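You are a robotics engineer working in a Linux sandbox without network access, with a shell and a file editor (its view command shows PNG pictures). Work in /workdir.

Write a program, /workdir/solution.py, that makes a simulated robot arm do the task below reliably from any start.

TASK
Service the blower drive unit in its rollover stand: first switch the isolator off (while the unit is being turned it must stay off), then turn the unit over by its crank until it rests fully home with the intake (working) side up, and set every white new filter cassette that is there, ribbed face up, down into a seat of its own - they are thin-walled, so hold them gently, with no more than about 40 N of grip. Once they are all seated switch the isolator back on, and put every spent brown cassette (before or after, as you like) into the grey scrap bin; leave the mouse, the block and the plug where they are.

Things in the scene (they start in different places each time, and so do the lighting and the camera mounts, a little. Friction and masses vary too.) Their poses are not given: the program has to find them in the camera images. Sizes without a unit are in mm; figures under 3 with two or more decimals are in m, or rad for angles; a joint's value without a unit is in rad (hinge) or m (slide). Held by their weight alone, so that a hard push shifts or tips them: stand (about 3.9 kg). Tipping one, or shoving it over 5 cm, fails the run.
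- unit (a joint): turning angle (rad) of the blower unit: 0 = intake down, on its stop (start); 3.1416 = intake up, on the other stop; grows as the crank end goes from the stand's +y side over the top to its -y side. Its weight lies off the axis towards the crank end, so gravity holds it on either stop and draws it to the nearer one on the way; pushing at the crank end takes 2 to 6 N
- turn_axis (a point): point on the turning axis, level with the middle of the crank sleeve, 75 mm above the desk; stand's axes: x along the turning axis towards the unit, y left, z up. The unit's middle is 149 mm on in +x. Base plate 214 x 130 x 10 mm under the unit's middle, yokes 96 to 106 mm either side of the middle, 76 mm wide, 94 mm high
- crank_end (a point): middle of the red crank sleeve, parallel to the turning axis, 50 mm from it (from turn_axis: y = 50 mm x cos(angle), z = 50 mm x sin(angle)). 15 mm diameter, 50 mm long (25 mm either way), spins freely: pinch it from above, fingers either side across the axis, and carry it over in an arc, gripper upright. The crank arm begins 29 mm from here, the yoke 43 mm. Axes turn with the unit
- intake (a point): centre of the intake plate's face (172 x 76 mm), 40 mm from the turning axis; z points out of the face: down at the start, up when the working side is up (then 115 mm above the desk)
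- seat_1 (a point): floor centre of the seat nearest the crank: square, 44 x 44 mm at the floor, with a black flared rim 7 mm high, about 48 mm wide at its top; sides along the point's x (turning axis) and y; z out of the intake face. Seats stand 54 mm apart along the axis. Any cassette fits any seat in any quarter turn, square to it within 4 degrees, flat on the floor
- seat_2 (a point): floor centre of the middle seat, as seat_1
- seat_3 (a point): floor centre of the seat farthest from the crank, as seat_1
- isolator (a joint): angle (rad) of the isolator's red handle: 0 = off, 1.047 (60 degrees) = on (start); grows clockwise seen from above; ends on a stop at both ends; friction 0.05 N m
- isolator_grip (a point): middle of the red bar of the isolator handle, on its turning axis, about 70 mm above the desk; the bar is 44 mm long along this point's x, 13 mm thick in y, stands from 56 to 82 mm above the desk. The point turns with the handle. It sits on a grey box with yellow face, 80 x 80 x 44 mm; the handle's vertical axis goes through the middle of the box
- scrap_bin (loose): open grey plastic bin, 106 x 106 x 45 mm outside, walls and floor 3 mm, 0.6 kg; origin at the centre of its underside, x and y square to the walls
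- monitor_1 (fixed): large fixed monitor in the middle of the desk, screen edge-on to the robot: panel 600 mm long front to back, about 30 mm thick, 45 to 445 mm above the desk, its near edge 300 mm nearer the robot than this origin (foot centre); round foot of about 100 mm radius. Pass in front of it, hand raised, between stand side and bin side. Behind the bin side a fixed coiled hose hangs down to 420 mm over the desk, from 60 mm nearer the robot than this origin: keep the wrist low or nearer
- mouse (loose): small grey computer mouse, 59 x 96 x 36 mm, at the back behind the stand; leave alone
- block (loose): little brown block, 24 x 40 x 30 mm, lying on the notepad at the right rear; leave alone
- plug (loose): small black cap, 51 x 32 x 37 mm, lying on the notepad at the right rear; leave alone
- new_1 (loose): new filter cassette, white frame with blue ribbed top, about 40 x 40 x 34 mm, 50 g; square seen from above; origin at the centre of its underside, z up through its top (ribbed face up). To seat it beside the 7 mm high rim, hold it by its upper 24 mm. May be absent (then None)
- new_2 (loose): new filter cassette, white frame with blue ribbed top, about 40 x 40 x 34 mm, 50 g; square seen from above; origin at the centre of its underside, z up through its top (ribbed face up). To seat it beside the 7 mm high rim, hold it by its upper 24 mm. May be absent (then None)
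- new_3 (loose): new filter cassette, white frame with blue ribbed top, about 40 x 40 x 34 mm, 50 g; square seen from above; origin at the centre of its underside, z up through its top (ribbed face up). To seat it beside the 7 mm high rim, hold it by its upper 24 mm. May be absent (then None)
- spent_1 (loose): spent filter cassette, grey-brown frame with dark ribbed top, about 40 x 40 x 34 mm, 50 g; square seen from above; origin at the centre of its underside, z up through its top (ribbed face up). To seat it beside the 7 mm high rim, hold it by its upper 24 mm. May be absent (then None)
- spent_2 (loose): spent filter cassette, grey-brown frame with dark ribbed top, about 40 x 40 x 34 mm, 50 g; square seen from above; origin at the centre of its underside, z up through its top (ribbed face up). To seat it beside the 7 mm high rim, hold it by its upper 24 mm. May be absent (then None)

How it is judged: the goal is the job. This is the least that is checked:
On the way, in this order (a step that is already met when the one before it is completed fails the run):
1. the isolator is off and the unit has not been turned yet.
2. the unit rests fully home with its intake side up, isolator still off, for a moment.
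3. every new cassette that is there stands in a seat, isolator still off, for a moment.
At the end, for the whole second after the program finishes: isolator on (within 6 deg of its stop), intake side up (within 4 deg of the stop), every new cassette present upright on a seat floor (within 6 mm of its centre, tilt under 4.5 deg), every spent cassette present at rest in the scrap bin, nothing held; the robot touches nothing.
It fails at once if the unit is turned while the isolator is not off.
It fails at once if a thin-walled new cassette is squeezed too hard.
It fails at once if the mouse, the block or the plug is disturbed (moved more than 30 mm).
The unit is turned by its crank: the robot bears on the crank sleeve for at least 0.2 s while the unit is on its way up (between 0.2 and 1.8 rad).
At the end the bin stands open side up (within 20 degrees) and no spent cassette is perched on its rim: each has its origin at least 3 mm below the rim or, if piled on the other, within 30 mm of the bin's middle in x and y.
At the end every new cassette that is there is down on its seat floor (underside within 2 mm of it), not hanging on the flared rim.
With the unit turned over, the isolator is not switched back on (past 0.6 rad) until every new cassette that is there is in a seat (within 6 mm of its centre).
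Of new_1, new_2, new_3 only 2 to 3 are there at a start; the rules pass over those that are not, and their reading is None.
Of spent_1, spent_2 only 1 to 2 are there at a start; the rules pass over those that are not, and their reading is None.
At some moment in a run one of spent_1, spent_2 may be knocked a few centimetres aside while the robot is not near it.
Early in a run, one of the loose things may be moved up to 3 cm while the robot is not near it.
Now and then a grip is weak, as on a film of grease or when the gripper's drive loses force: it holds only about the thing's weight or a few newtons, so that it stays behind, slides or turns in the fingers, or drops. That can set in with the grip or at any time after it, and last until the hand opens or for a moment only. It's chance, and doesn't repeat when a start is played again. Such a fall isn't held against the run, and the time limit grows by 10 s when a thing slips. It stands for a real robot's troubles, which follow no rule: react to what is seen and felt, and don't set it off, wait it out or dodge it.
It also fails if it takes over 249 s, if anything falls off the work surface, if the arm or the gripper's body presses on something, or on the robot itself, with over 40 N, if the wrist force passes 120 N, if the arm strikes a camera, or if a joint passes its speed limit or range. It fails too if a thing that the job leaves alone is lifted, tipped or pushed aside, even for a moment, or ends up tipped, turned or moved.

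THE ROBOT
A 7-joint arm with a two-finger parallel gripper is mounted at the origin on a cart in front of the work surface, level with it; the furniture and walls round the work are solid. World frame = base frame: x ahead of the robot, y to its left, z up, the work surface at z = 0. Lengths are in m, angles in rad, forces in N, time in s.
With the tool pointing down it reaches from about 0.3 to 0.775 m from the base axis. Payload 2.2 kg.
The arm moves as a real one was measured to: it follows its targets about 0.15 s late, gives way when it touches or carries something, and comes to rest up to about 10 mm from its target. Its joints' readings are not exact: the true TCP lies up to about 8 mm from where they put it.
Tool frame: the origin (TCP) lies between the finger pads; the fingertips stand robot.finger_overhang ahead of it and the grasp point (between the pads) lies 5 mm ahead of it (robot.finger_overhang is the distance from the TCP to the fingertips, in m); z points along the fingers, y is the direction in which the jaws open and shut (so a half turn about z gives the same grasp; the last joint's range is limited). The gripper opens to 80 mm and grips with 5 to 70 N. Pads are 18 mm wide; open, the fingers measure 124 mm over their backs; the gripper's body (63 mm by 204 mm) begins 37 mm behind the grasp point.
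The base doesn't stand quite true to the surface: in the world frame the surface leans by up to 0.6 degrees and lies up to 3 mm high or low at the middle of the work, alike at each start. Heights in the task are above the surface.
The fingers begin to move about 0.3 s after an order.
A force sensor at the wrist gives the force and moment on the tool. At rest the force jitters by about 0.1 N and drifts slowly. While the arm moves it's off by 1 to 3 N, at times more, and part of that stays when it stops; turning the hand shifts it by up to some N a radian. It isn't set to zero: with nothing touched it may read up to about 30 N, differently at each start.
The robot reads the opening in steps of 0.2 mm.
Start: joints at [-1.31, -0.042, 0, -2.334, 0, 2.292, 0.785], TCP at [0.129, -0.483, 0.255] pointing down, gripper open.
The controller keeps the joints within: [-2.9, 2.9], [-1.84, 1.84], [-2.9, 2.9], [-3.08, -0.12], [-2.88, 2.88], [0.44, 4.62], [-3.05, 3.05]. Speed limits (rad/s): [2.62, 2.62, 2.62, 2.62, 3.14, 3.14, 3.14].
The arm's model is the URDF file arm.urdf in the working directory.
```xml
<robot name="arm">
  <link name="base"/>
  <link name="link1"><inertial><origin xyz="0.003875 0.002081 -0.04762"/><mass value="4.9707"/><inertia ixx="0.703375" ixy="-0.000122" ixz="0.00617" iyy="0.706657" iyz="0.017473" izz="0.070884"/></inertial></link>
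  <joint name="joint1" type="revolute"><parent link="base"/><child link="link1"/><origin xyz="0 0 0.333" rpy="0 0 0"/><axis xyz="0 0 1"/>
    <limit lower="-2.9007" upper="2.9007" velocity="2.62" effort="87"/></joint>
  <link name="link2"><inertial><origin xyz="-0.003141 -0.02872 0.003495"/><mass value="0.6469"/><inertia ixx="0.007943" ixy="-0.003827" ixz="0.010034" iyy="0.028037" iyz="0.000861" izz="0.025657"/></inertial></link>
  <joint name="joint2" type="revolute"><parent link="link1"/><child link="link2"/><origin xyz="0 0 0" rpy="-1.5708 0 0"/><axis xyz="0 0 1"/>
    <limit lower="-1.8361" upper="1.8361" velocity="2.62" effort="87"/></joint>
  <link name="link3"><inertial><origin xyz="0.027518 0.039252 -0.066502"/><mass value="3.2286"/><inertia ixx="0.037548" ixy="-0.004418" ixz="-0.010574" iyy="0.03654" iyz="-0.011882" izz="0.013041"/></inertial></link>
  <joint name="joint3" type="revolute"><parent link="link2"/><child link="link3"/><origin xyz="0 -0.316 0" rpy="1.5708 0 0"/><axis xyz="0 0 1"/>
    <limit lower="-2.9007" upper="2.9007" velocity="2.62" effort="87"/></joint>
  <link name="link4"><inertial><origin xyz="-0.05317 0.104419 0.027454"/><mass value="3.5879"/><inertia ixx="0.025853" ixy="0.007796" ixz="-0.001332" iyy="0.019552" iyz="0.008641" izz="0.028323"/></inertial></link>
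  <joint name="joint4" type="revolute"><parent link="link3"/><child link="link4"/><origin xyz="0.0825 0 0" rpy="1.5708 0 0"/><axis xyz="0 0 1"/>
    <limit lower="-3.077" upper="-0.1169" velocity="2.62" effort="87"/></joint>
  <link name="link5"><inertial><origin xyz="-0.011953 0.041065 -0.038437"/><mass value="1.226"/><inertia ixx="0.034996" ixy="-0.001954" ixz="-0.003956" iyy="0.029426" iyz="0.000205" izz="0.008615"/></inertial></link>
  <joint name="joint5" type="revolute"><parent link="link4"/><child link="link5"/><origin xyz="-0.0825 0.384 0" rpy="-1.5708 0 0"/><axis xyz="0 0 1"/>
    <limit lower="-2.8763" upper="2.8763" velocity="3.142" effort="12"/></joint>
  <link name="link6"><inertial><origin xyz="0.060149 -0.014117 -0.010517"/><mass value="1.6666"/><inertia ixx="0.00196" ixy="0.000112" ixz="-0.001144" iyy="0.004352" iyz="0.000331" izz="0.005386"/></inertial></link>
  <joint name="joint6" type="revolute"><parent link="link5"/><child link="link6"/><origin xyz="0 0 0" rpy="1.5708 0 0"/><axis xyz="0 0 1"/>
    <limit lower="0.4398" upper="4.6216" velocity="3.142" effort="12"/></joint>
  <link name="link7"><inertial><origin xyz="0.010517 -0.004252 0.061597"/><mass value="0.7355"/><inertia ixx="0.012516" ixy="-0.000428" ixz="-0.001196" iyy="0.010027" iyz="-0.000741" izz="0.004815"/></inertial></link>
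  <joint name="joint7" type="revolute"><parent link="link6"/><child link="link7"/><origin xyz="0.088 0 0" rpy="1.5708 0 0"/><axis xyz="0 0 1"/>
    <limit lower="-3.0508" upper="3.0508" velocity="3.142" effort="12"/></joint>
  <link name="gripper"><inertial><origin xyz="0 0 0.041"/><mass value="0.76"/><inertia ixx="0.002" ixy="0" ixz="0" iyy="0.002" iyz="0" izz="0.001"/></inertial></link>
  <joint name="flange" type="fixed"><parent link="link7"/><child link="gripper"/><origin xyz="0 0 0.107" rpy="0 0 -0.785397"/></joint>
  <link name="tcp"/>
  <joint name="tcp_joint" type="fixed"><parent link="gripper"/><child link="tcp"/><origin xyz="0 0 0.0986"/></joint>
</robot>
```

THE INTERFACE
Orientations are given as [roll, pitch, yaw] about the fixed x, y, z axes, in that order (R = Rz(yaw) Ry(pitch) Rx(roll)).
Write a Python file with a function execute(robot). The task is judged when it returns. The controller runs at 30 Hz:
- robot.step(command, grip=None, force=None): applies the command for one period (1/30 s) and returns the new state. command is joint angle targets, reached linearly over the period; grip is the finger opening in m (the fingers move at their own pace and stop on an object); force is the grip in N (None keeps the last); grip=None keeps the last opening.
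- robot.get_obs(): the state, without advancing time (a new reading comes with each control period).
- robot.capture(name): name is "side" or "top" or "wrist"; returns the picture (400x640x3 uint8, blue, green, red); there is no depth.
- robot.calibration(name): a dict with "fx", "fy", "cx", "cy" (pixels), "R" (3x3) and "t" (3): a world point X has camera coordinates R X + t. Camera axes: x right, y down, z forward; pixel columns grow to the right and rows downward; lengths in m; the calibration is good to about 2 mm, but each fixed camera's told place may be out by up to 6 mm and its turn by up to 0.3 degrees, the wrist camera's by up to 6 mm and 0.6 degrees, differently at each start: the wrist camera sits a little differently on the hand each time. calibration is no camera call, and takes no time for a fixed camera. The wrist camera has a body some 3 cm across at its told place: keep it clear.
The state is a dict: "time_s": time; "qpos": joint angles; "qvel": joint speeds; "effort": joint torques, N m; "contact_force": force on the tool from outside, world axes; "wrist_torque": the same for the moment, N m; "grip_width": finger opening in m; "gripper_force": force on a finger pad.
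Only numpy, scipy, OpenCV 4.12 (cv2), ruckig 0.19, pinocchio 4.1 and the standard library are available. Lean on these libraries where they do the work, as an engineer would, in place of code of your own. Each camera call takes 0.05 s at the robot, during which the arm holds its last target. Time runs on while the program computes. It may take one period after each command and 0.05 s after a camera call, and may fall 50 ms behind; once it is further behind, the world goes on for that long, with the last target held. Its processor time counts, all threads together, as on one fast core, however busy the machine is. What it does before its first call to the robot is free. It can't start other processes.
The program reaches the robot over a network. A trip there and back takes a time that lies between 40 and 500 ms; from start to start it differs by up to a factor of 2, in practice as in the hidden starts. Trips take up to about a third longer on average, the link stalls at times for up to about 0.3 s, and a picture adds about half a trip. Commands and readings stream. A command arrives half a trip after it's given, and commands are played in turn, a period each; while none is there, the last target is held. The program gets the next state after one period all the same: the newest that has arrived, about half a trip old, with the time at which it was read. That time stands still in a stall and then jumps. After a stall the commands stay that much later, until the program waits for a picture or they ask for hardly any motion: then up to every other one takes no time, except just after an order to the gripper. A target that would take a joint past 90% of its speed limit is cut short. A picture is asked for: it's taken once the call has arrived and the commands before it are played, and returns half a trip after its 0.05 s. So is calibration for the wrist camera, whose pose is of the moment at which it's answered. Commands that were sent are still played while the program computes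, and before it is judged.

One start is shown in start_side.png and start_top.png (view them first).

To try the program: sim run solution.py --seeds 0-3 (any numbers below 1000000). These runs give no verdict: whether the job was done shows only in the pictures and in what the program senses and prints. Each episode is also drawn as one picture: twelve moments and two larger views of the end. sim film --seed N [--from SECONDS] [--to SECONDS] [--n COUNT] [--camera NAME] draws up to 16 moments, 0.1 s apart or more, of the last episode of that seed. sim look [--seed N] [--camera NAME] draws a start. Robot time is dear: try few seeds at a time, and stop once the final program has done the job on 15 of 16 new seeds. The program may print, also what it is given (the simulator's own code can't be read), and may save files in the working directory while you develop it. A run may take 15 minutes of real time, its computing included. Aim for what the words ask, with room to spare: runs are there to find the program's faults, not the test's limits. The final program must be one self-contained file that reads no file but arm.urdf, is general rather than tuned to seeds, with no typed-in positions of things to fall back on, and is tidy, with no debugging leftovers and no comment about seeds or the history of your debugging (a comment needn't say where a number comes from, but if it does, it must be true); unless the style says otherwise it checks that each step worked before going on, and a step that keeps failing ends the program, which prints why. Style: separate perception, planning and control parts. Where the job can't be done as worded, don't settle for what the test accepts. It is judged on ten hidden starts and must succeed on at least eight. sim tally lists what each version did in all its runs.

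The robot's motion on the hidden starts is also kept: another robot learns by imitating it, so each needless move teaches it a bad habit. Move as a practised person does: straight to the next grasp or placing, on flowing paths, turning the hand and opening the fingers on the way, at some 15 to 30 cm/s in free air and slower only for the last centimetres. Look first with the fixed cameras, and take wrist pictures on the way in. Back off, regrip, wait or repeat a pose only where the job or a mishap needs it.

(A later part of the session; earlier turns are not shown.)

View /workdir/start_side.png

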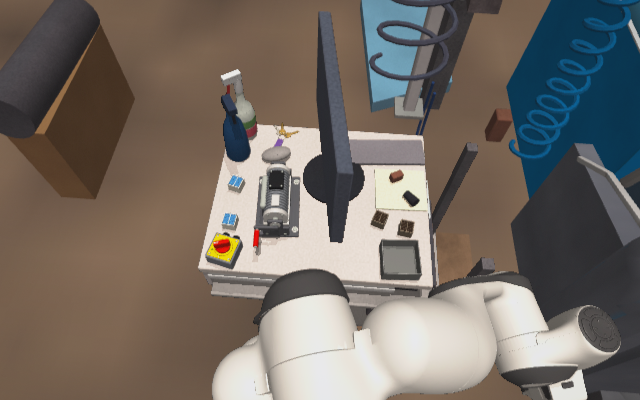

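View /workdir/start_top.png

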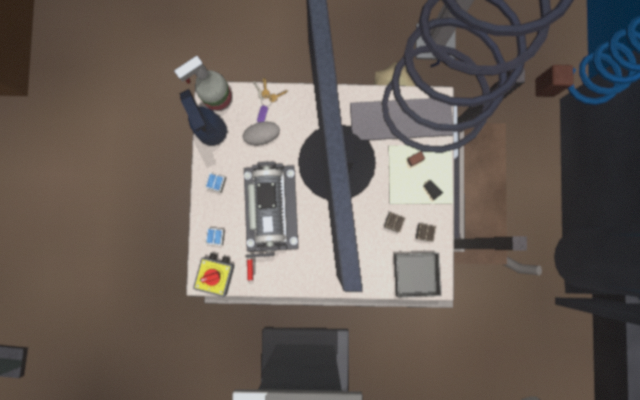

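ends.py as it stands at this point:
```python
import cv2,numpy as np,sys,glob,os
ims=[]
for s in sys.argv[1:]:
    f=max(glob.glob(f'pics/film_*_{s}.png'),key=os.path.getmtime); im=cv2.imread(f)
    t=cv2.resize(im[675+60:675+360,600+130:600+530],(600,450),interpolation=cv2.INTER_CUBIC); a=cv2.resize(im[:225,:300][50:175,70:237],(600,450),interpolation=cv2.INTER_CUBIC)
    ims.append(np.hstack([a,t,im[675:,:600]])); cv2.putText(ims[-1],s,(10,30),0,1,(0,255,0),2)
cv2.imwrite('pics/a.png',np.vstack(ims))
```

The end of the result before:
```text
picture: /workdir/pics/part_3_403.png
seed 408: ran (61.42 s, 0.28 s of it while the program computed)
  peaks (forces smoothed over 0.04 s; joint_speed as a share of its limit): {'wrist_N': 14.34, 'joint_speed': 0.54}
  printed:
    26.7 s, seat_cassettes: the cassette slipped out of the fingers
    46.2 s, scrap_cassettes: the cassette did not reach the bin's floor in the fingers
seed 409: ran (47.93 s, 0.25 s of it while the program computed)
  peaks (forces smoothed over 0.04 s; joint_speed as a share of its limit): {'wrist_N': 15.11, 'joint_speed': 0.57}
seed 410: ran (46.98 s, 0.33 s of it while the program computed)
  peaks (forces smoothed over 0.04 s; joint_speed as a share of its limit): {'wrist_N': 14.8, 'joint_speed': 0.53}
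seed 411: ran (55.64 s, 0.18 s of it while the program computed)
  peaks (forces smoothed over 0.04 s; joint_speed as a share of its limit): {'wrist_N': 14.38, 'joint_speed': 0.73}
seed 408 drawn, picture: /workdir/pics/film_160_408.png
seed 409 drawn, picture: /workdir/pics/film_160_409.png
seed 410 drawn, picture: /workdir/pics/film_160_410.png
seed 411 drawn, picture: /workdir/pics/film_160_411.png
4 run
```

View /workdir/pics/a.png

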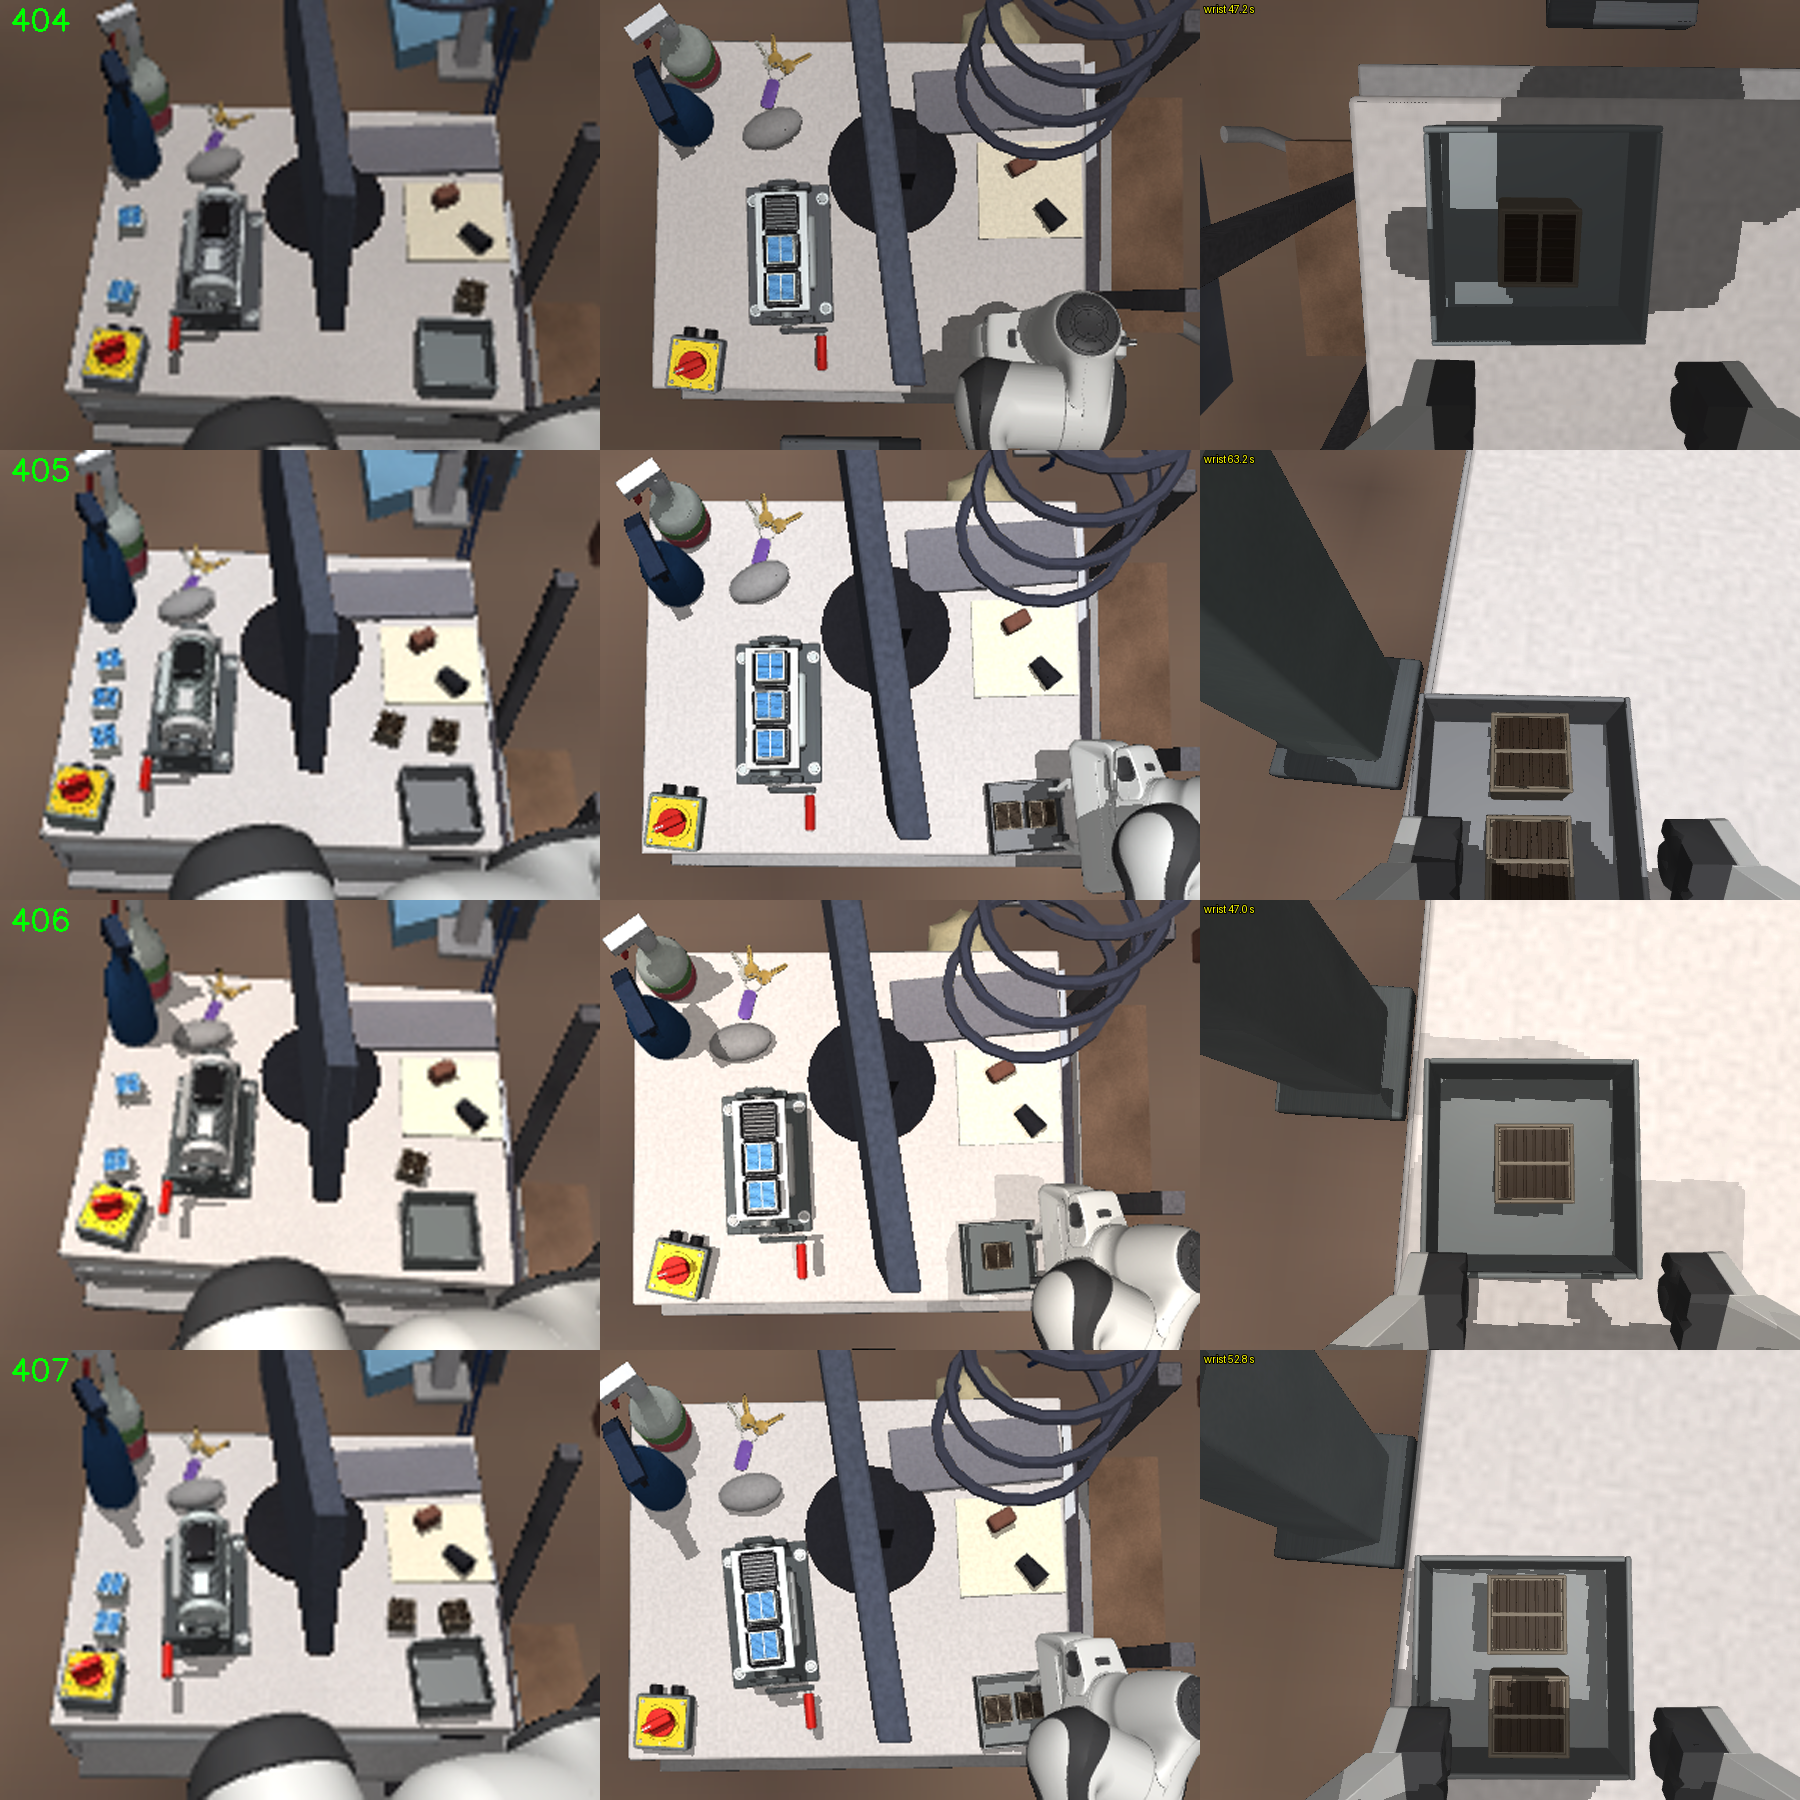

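```bash
cd /workdir && python ends.py 408 409 410 411; sim run solution.py --seeds 412-415
```

View /workdir/pics/a.png

View /workdir/pics/part_3_403.png

```text
seed 412: ran (54.44 s, 0.23 s of it while the program computed)
  peaks (forces smoothed over 0.04 s; joint_speed as a share of its limit): {'wrist_N': 14.91, 'joint_speed': 0.64}
seed 413: ran (47.82 s, 0.31 s of it while the program computed)
  peaks (forces smoothed over 0.04 s; joint_speed as a share of its limit): {'wrist_N': 14.57, 'joint_speed': 0.57}
seed 414: ran (61.67 s, 0.3 s of it while the program computed)
  peaks (forces smoothed over 0.04 s; joint_speed as a share of its limit): {'wrist_N': 15.29, 'joint_speed': 0.55}
seed 415: ran (60.85 s, 0.32 s of it while the program computed)
  peaks (forces smoothed over 0.04 s; joint_speed as a share of its limit): {'wrist_N': 14.89, 'joint_speed': 0.53}
seed 412 drawn, picture: /workdir/pics/film_164_412.png
seed 413 drawn, picture: /workdir/pics/film_164_413.png
seed 414 drawn, picture: /workdir/pics/film_164_414.png
seed 415 drawn, picture: /workdir/pics/film_164_415.png
4 run
```

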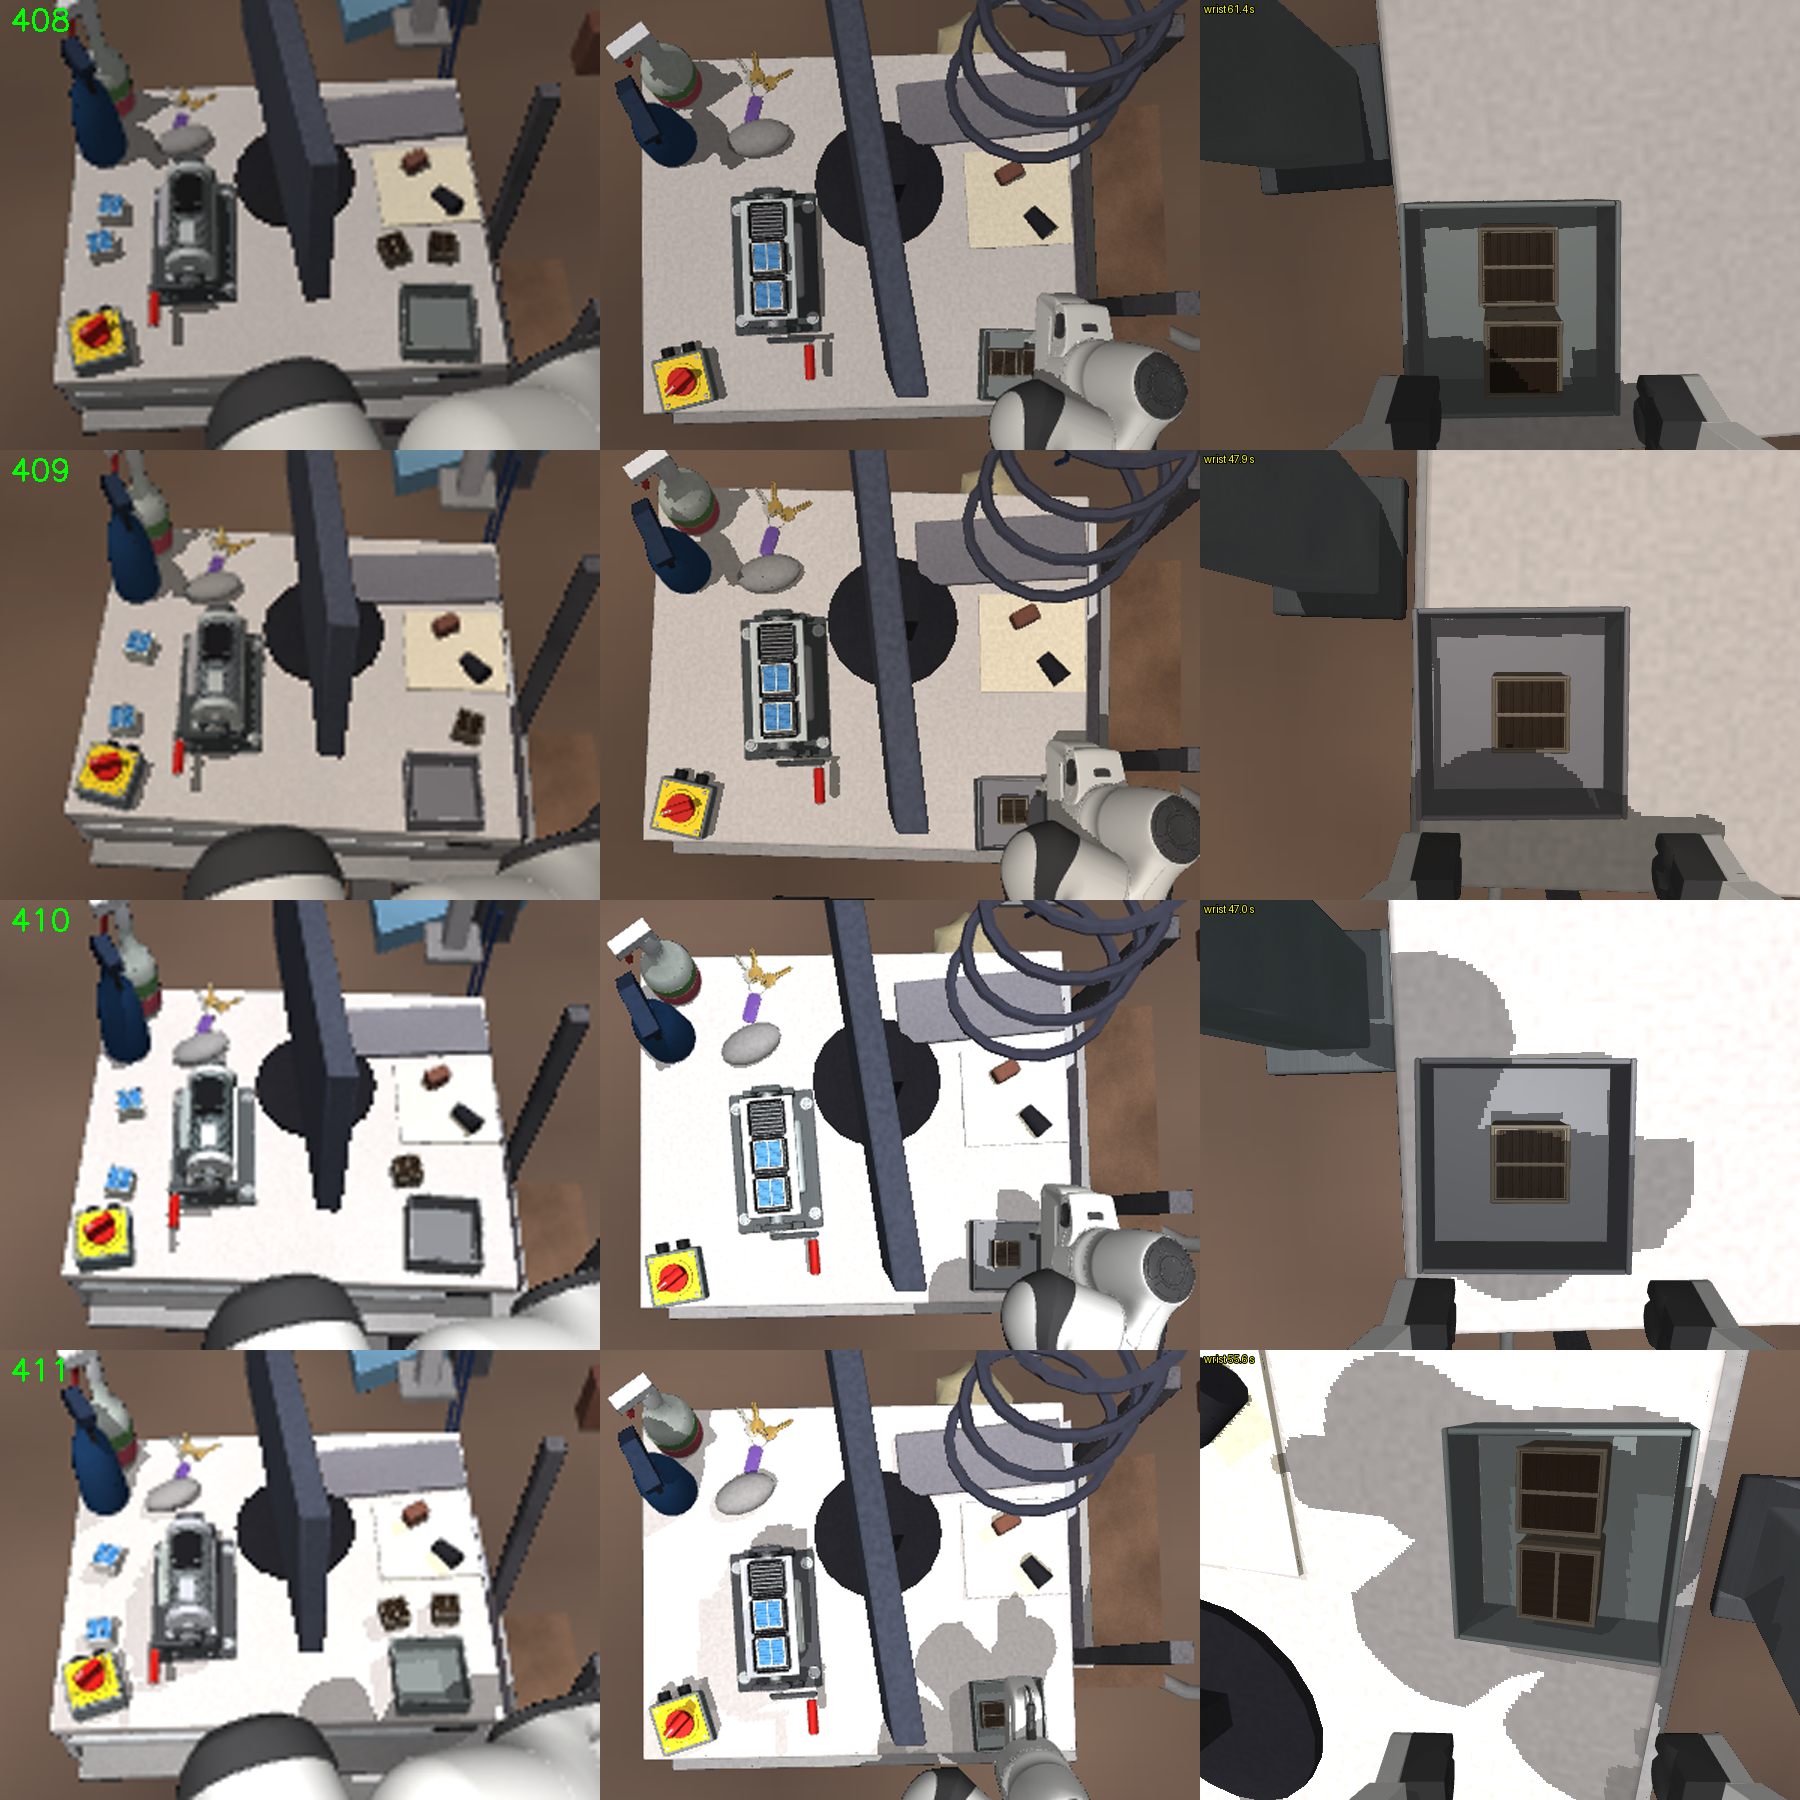

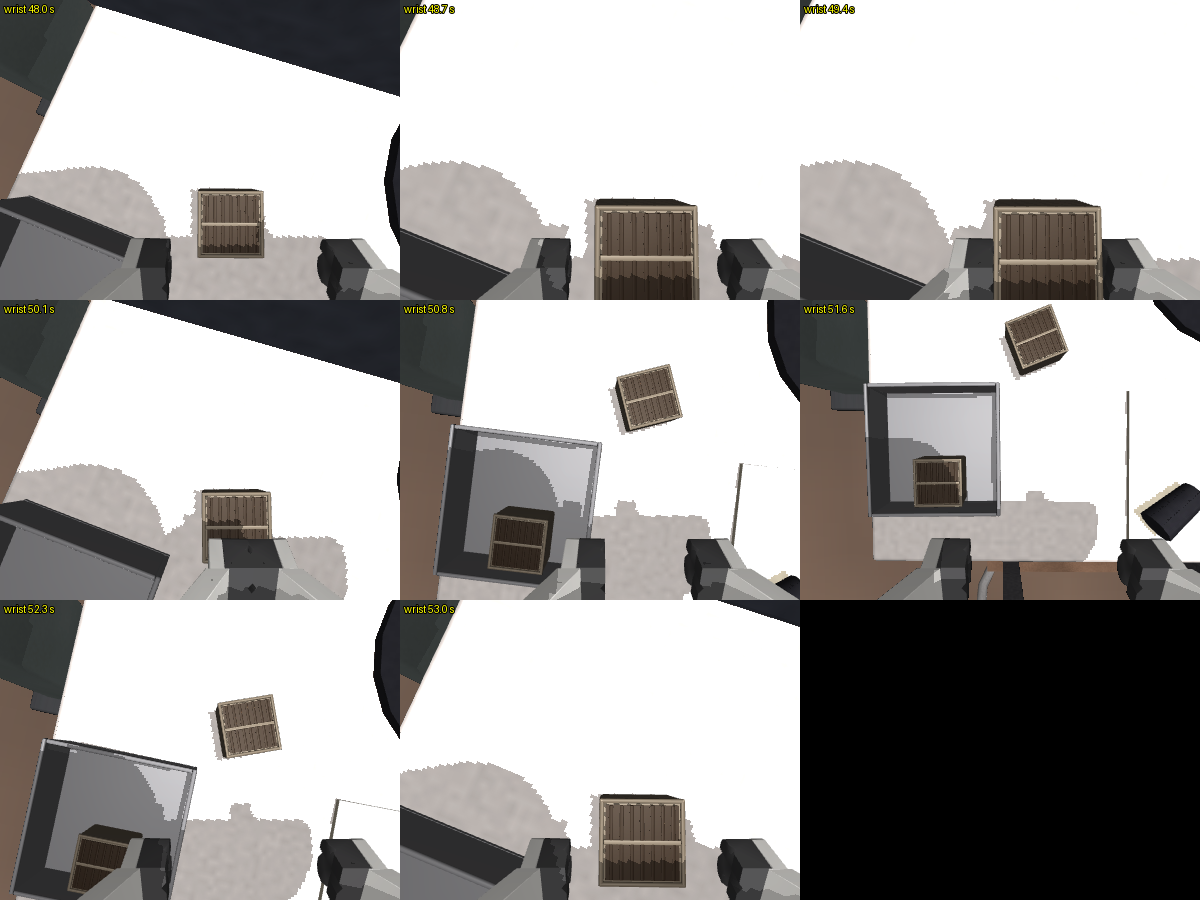

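```bash
cd /workdir && python ends.py 412 413 414 415; sim film --seed 408 --from 25.2 --to 27.3 --n 4 --camera wrist; sim film --seed 408 --from 44.6 --to 46.7 --n 4 --camera wrist; python -c "
import cv2,numpy as np; cv2.imwrite('pics/c.png',np.vstack([cv2.imread(f'pics/part_{k}_408.png') for k in (4,5)]))"; sim tally | tail -30; grep -n "DEBUG\|TEST\|seed\|pickle\|open(" solution.py; wc -l solution.py; grep -n "^import\|^from" solution.py
```

View /workdir/pics/a.png

View /workdir/pics/c.png

```text
picture: /workdir/pics/part_4_408.png
picture: /workdir/pics/part_5_408.png
versions 1-7: 20 runs
version 8, dev.py: 4 runs, on seeds 5-8; peak wrist force 16 N, highest fall 1 mm, largest shift of a thing to be left alone 1 mm
version 9, dev.py: 4 runs, on seeds 9-12; peak wrist force 15 N, highest fall 2 mm, largest shift of a thing to be left alone 1 mm
version 10, probe2.py: 99 runs, on seeds 100-196,198-199; peak wrist force 0 N, highest fall 0 mm, largest shift of a thing to be left alone 2 mm
version 11, dev.py: 5 runs, on seeds 11,13-15,177; peak wrist force 16 N, highest fall 3 mm, largest shift of a thing to be left alone 1 mm
version 12, devi.py: 2 runs, on seeds 13,16; peak wrist force 11 N, highest fall 0 mm, largest shift of a thing to be left alone 1 mm
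version 13, devi.py: 1 runs, on seeds 16; peak wrist force 14 N, highest fall 1 mm, largest shift of a thing to be left alone 1 mm
version 14, devi.py: 1 runs, on seeds 17; peak wrist force 12 N, highest fall 106 mm, largest shift of a thing to be left alone 1 mm
version 15, devi.py: 2 runs, on seeds 17-18; peak wrist force 15 N, highest fall 36 mm, largest shift of a thing to be left alone 1 mm
version 16, solution.py: 4 runs, on seeds 300-303; peak wrist force 26 N, highest fall 1 mm, largest shift of a thing to be left alone 1 mm
version 17, dev.py: 1 runs, on seeds 302; peak wrist force 36 N, highest fall 1 mm, largest shift of a thing to be left alone 1 mm
version 18, dev.py: 4 runs, on seeds 302,304-306; peak wrist force 25 N, highest fall 2 mm, largest shift of a thing to be left alone 1 mm
version 19, solution.py as it stands: 16 runs, on seeds 400-415; peak wrist force 15 N, highest fall 2 mm, largest shift of a thing to be left alone 1 mm
1668 solution.py
12:import copy
13:import itertools
14:from collections import deque
15:from contextlib import suppress
16:from dataclasses import dataclass
18:import cv2
19:import numpy as np
20:import pinocchio as pin
21:import ruckig
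22:from scipy.optimize import least_squares
```

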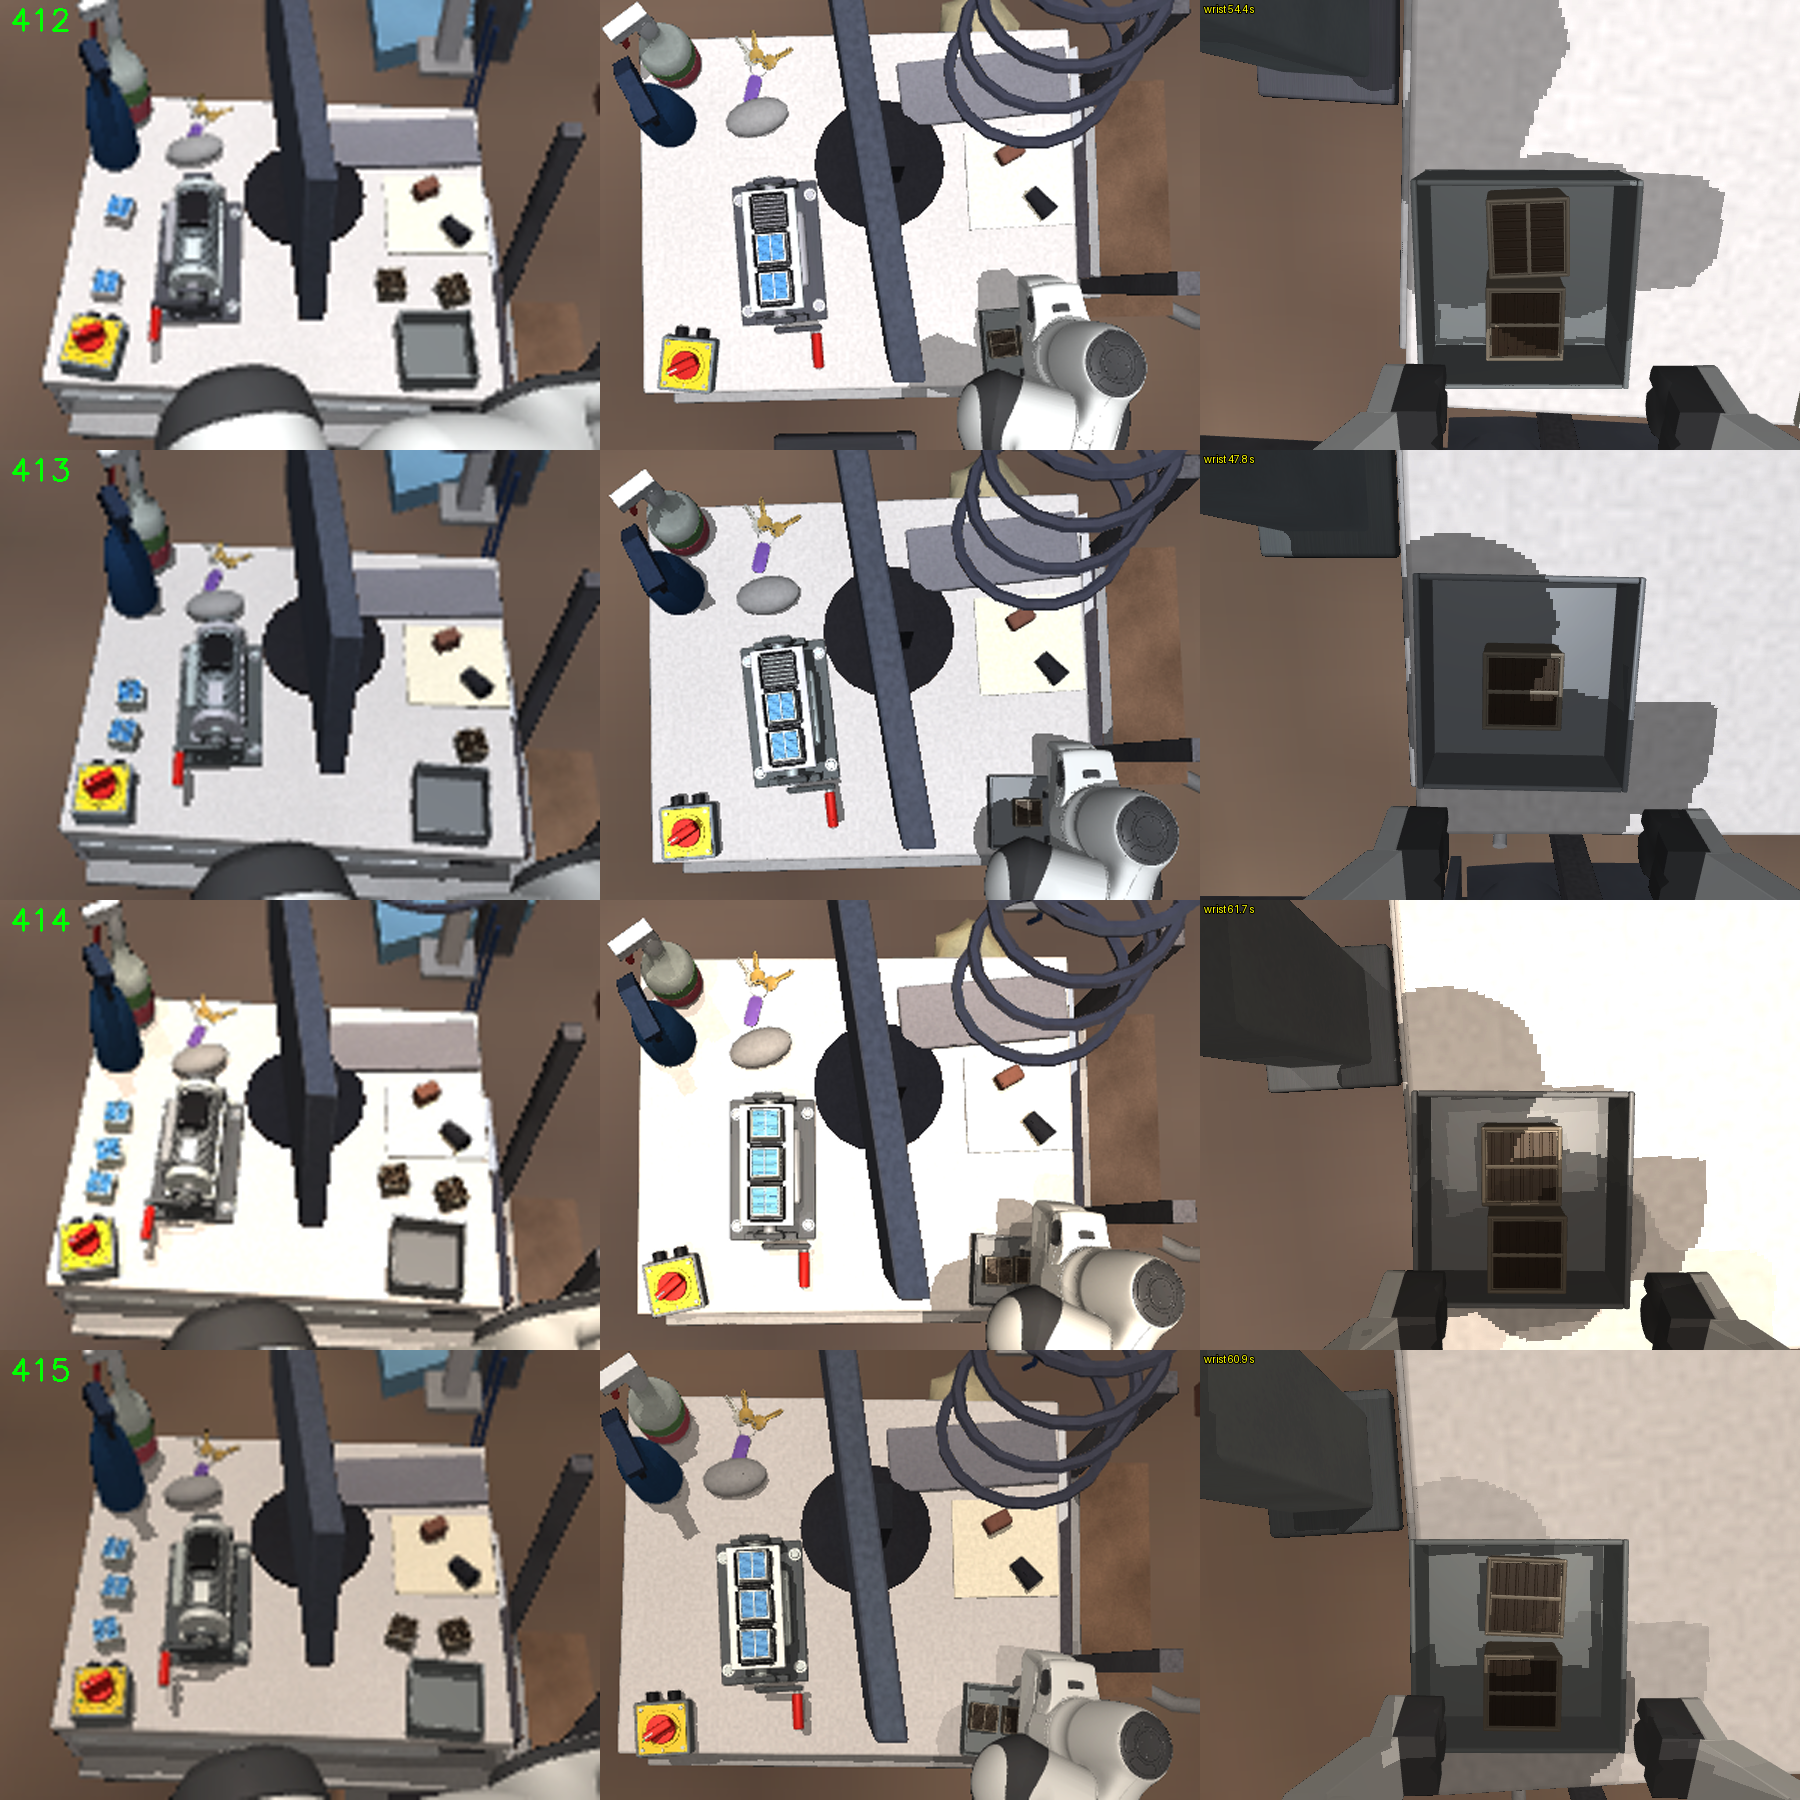

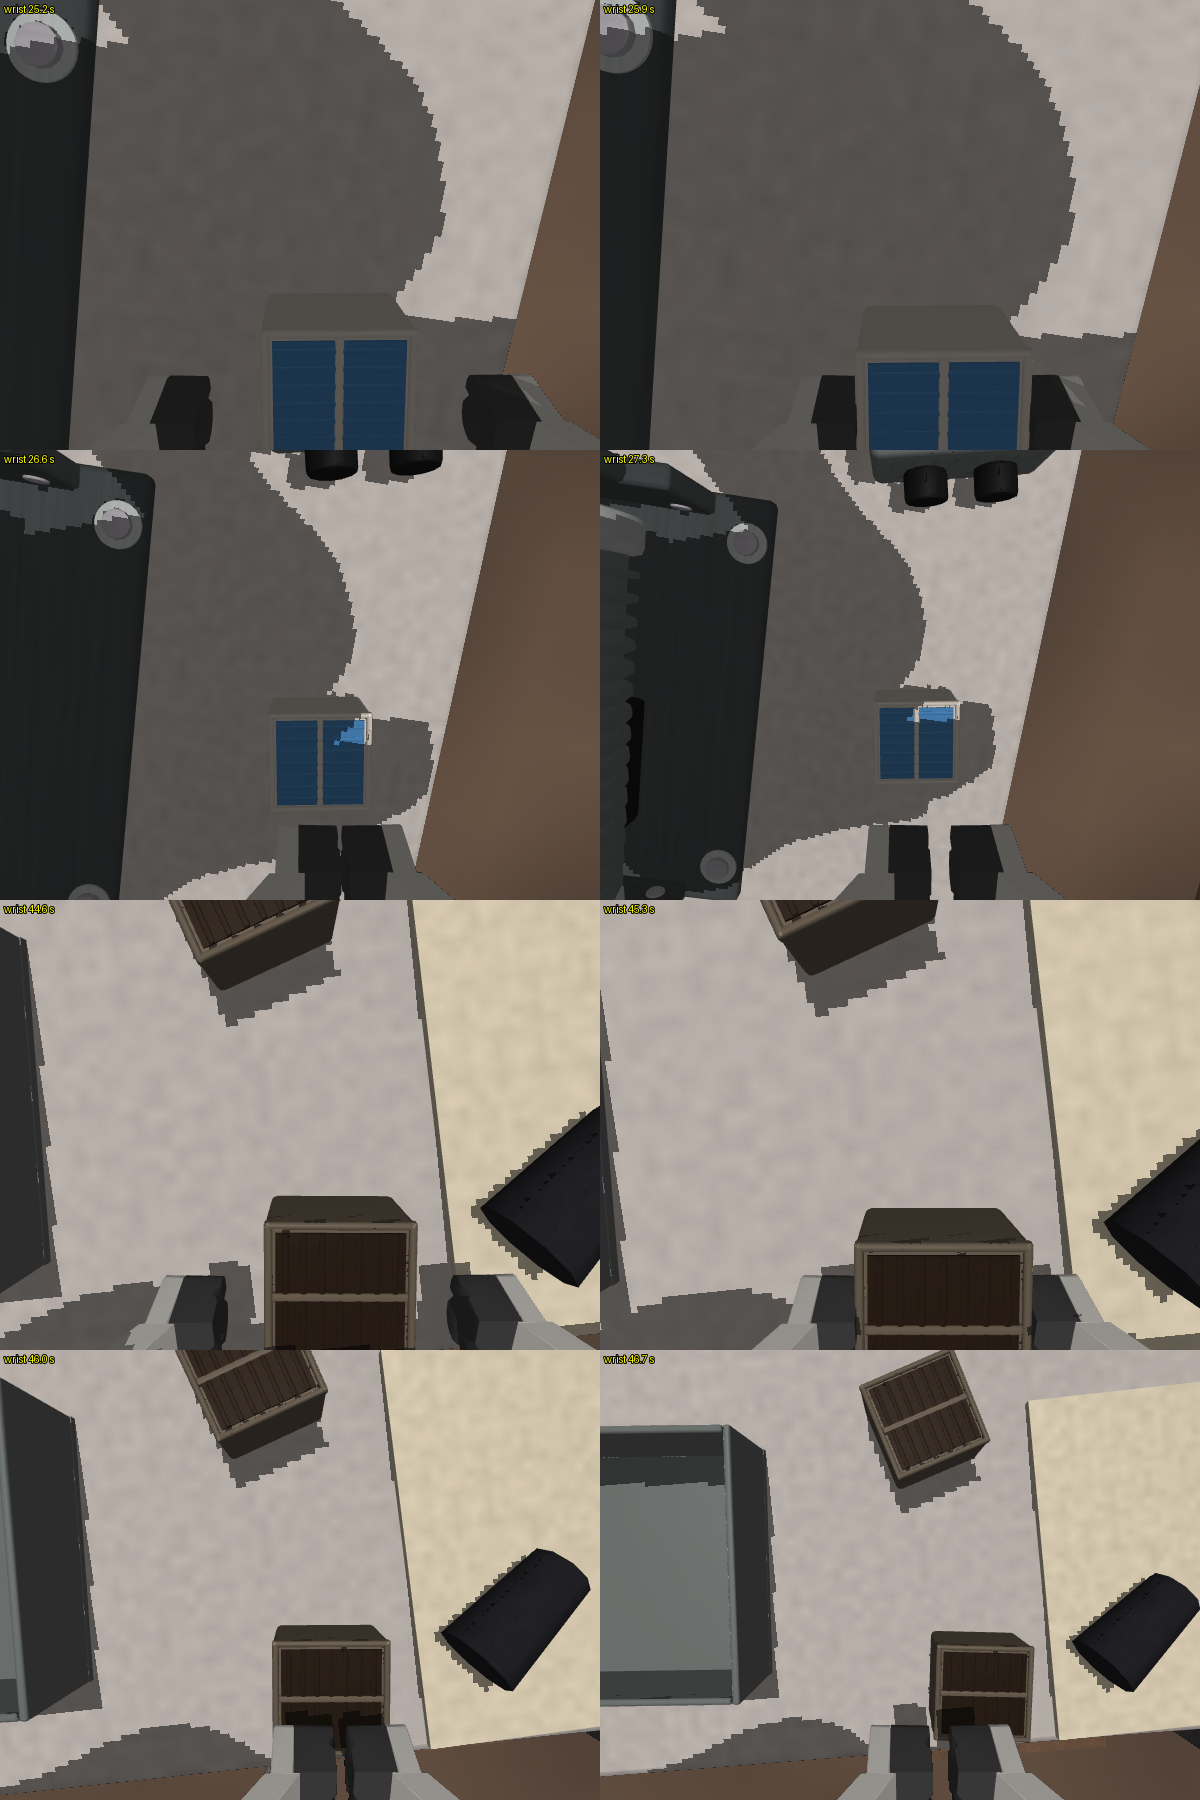

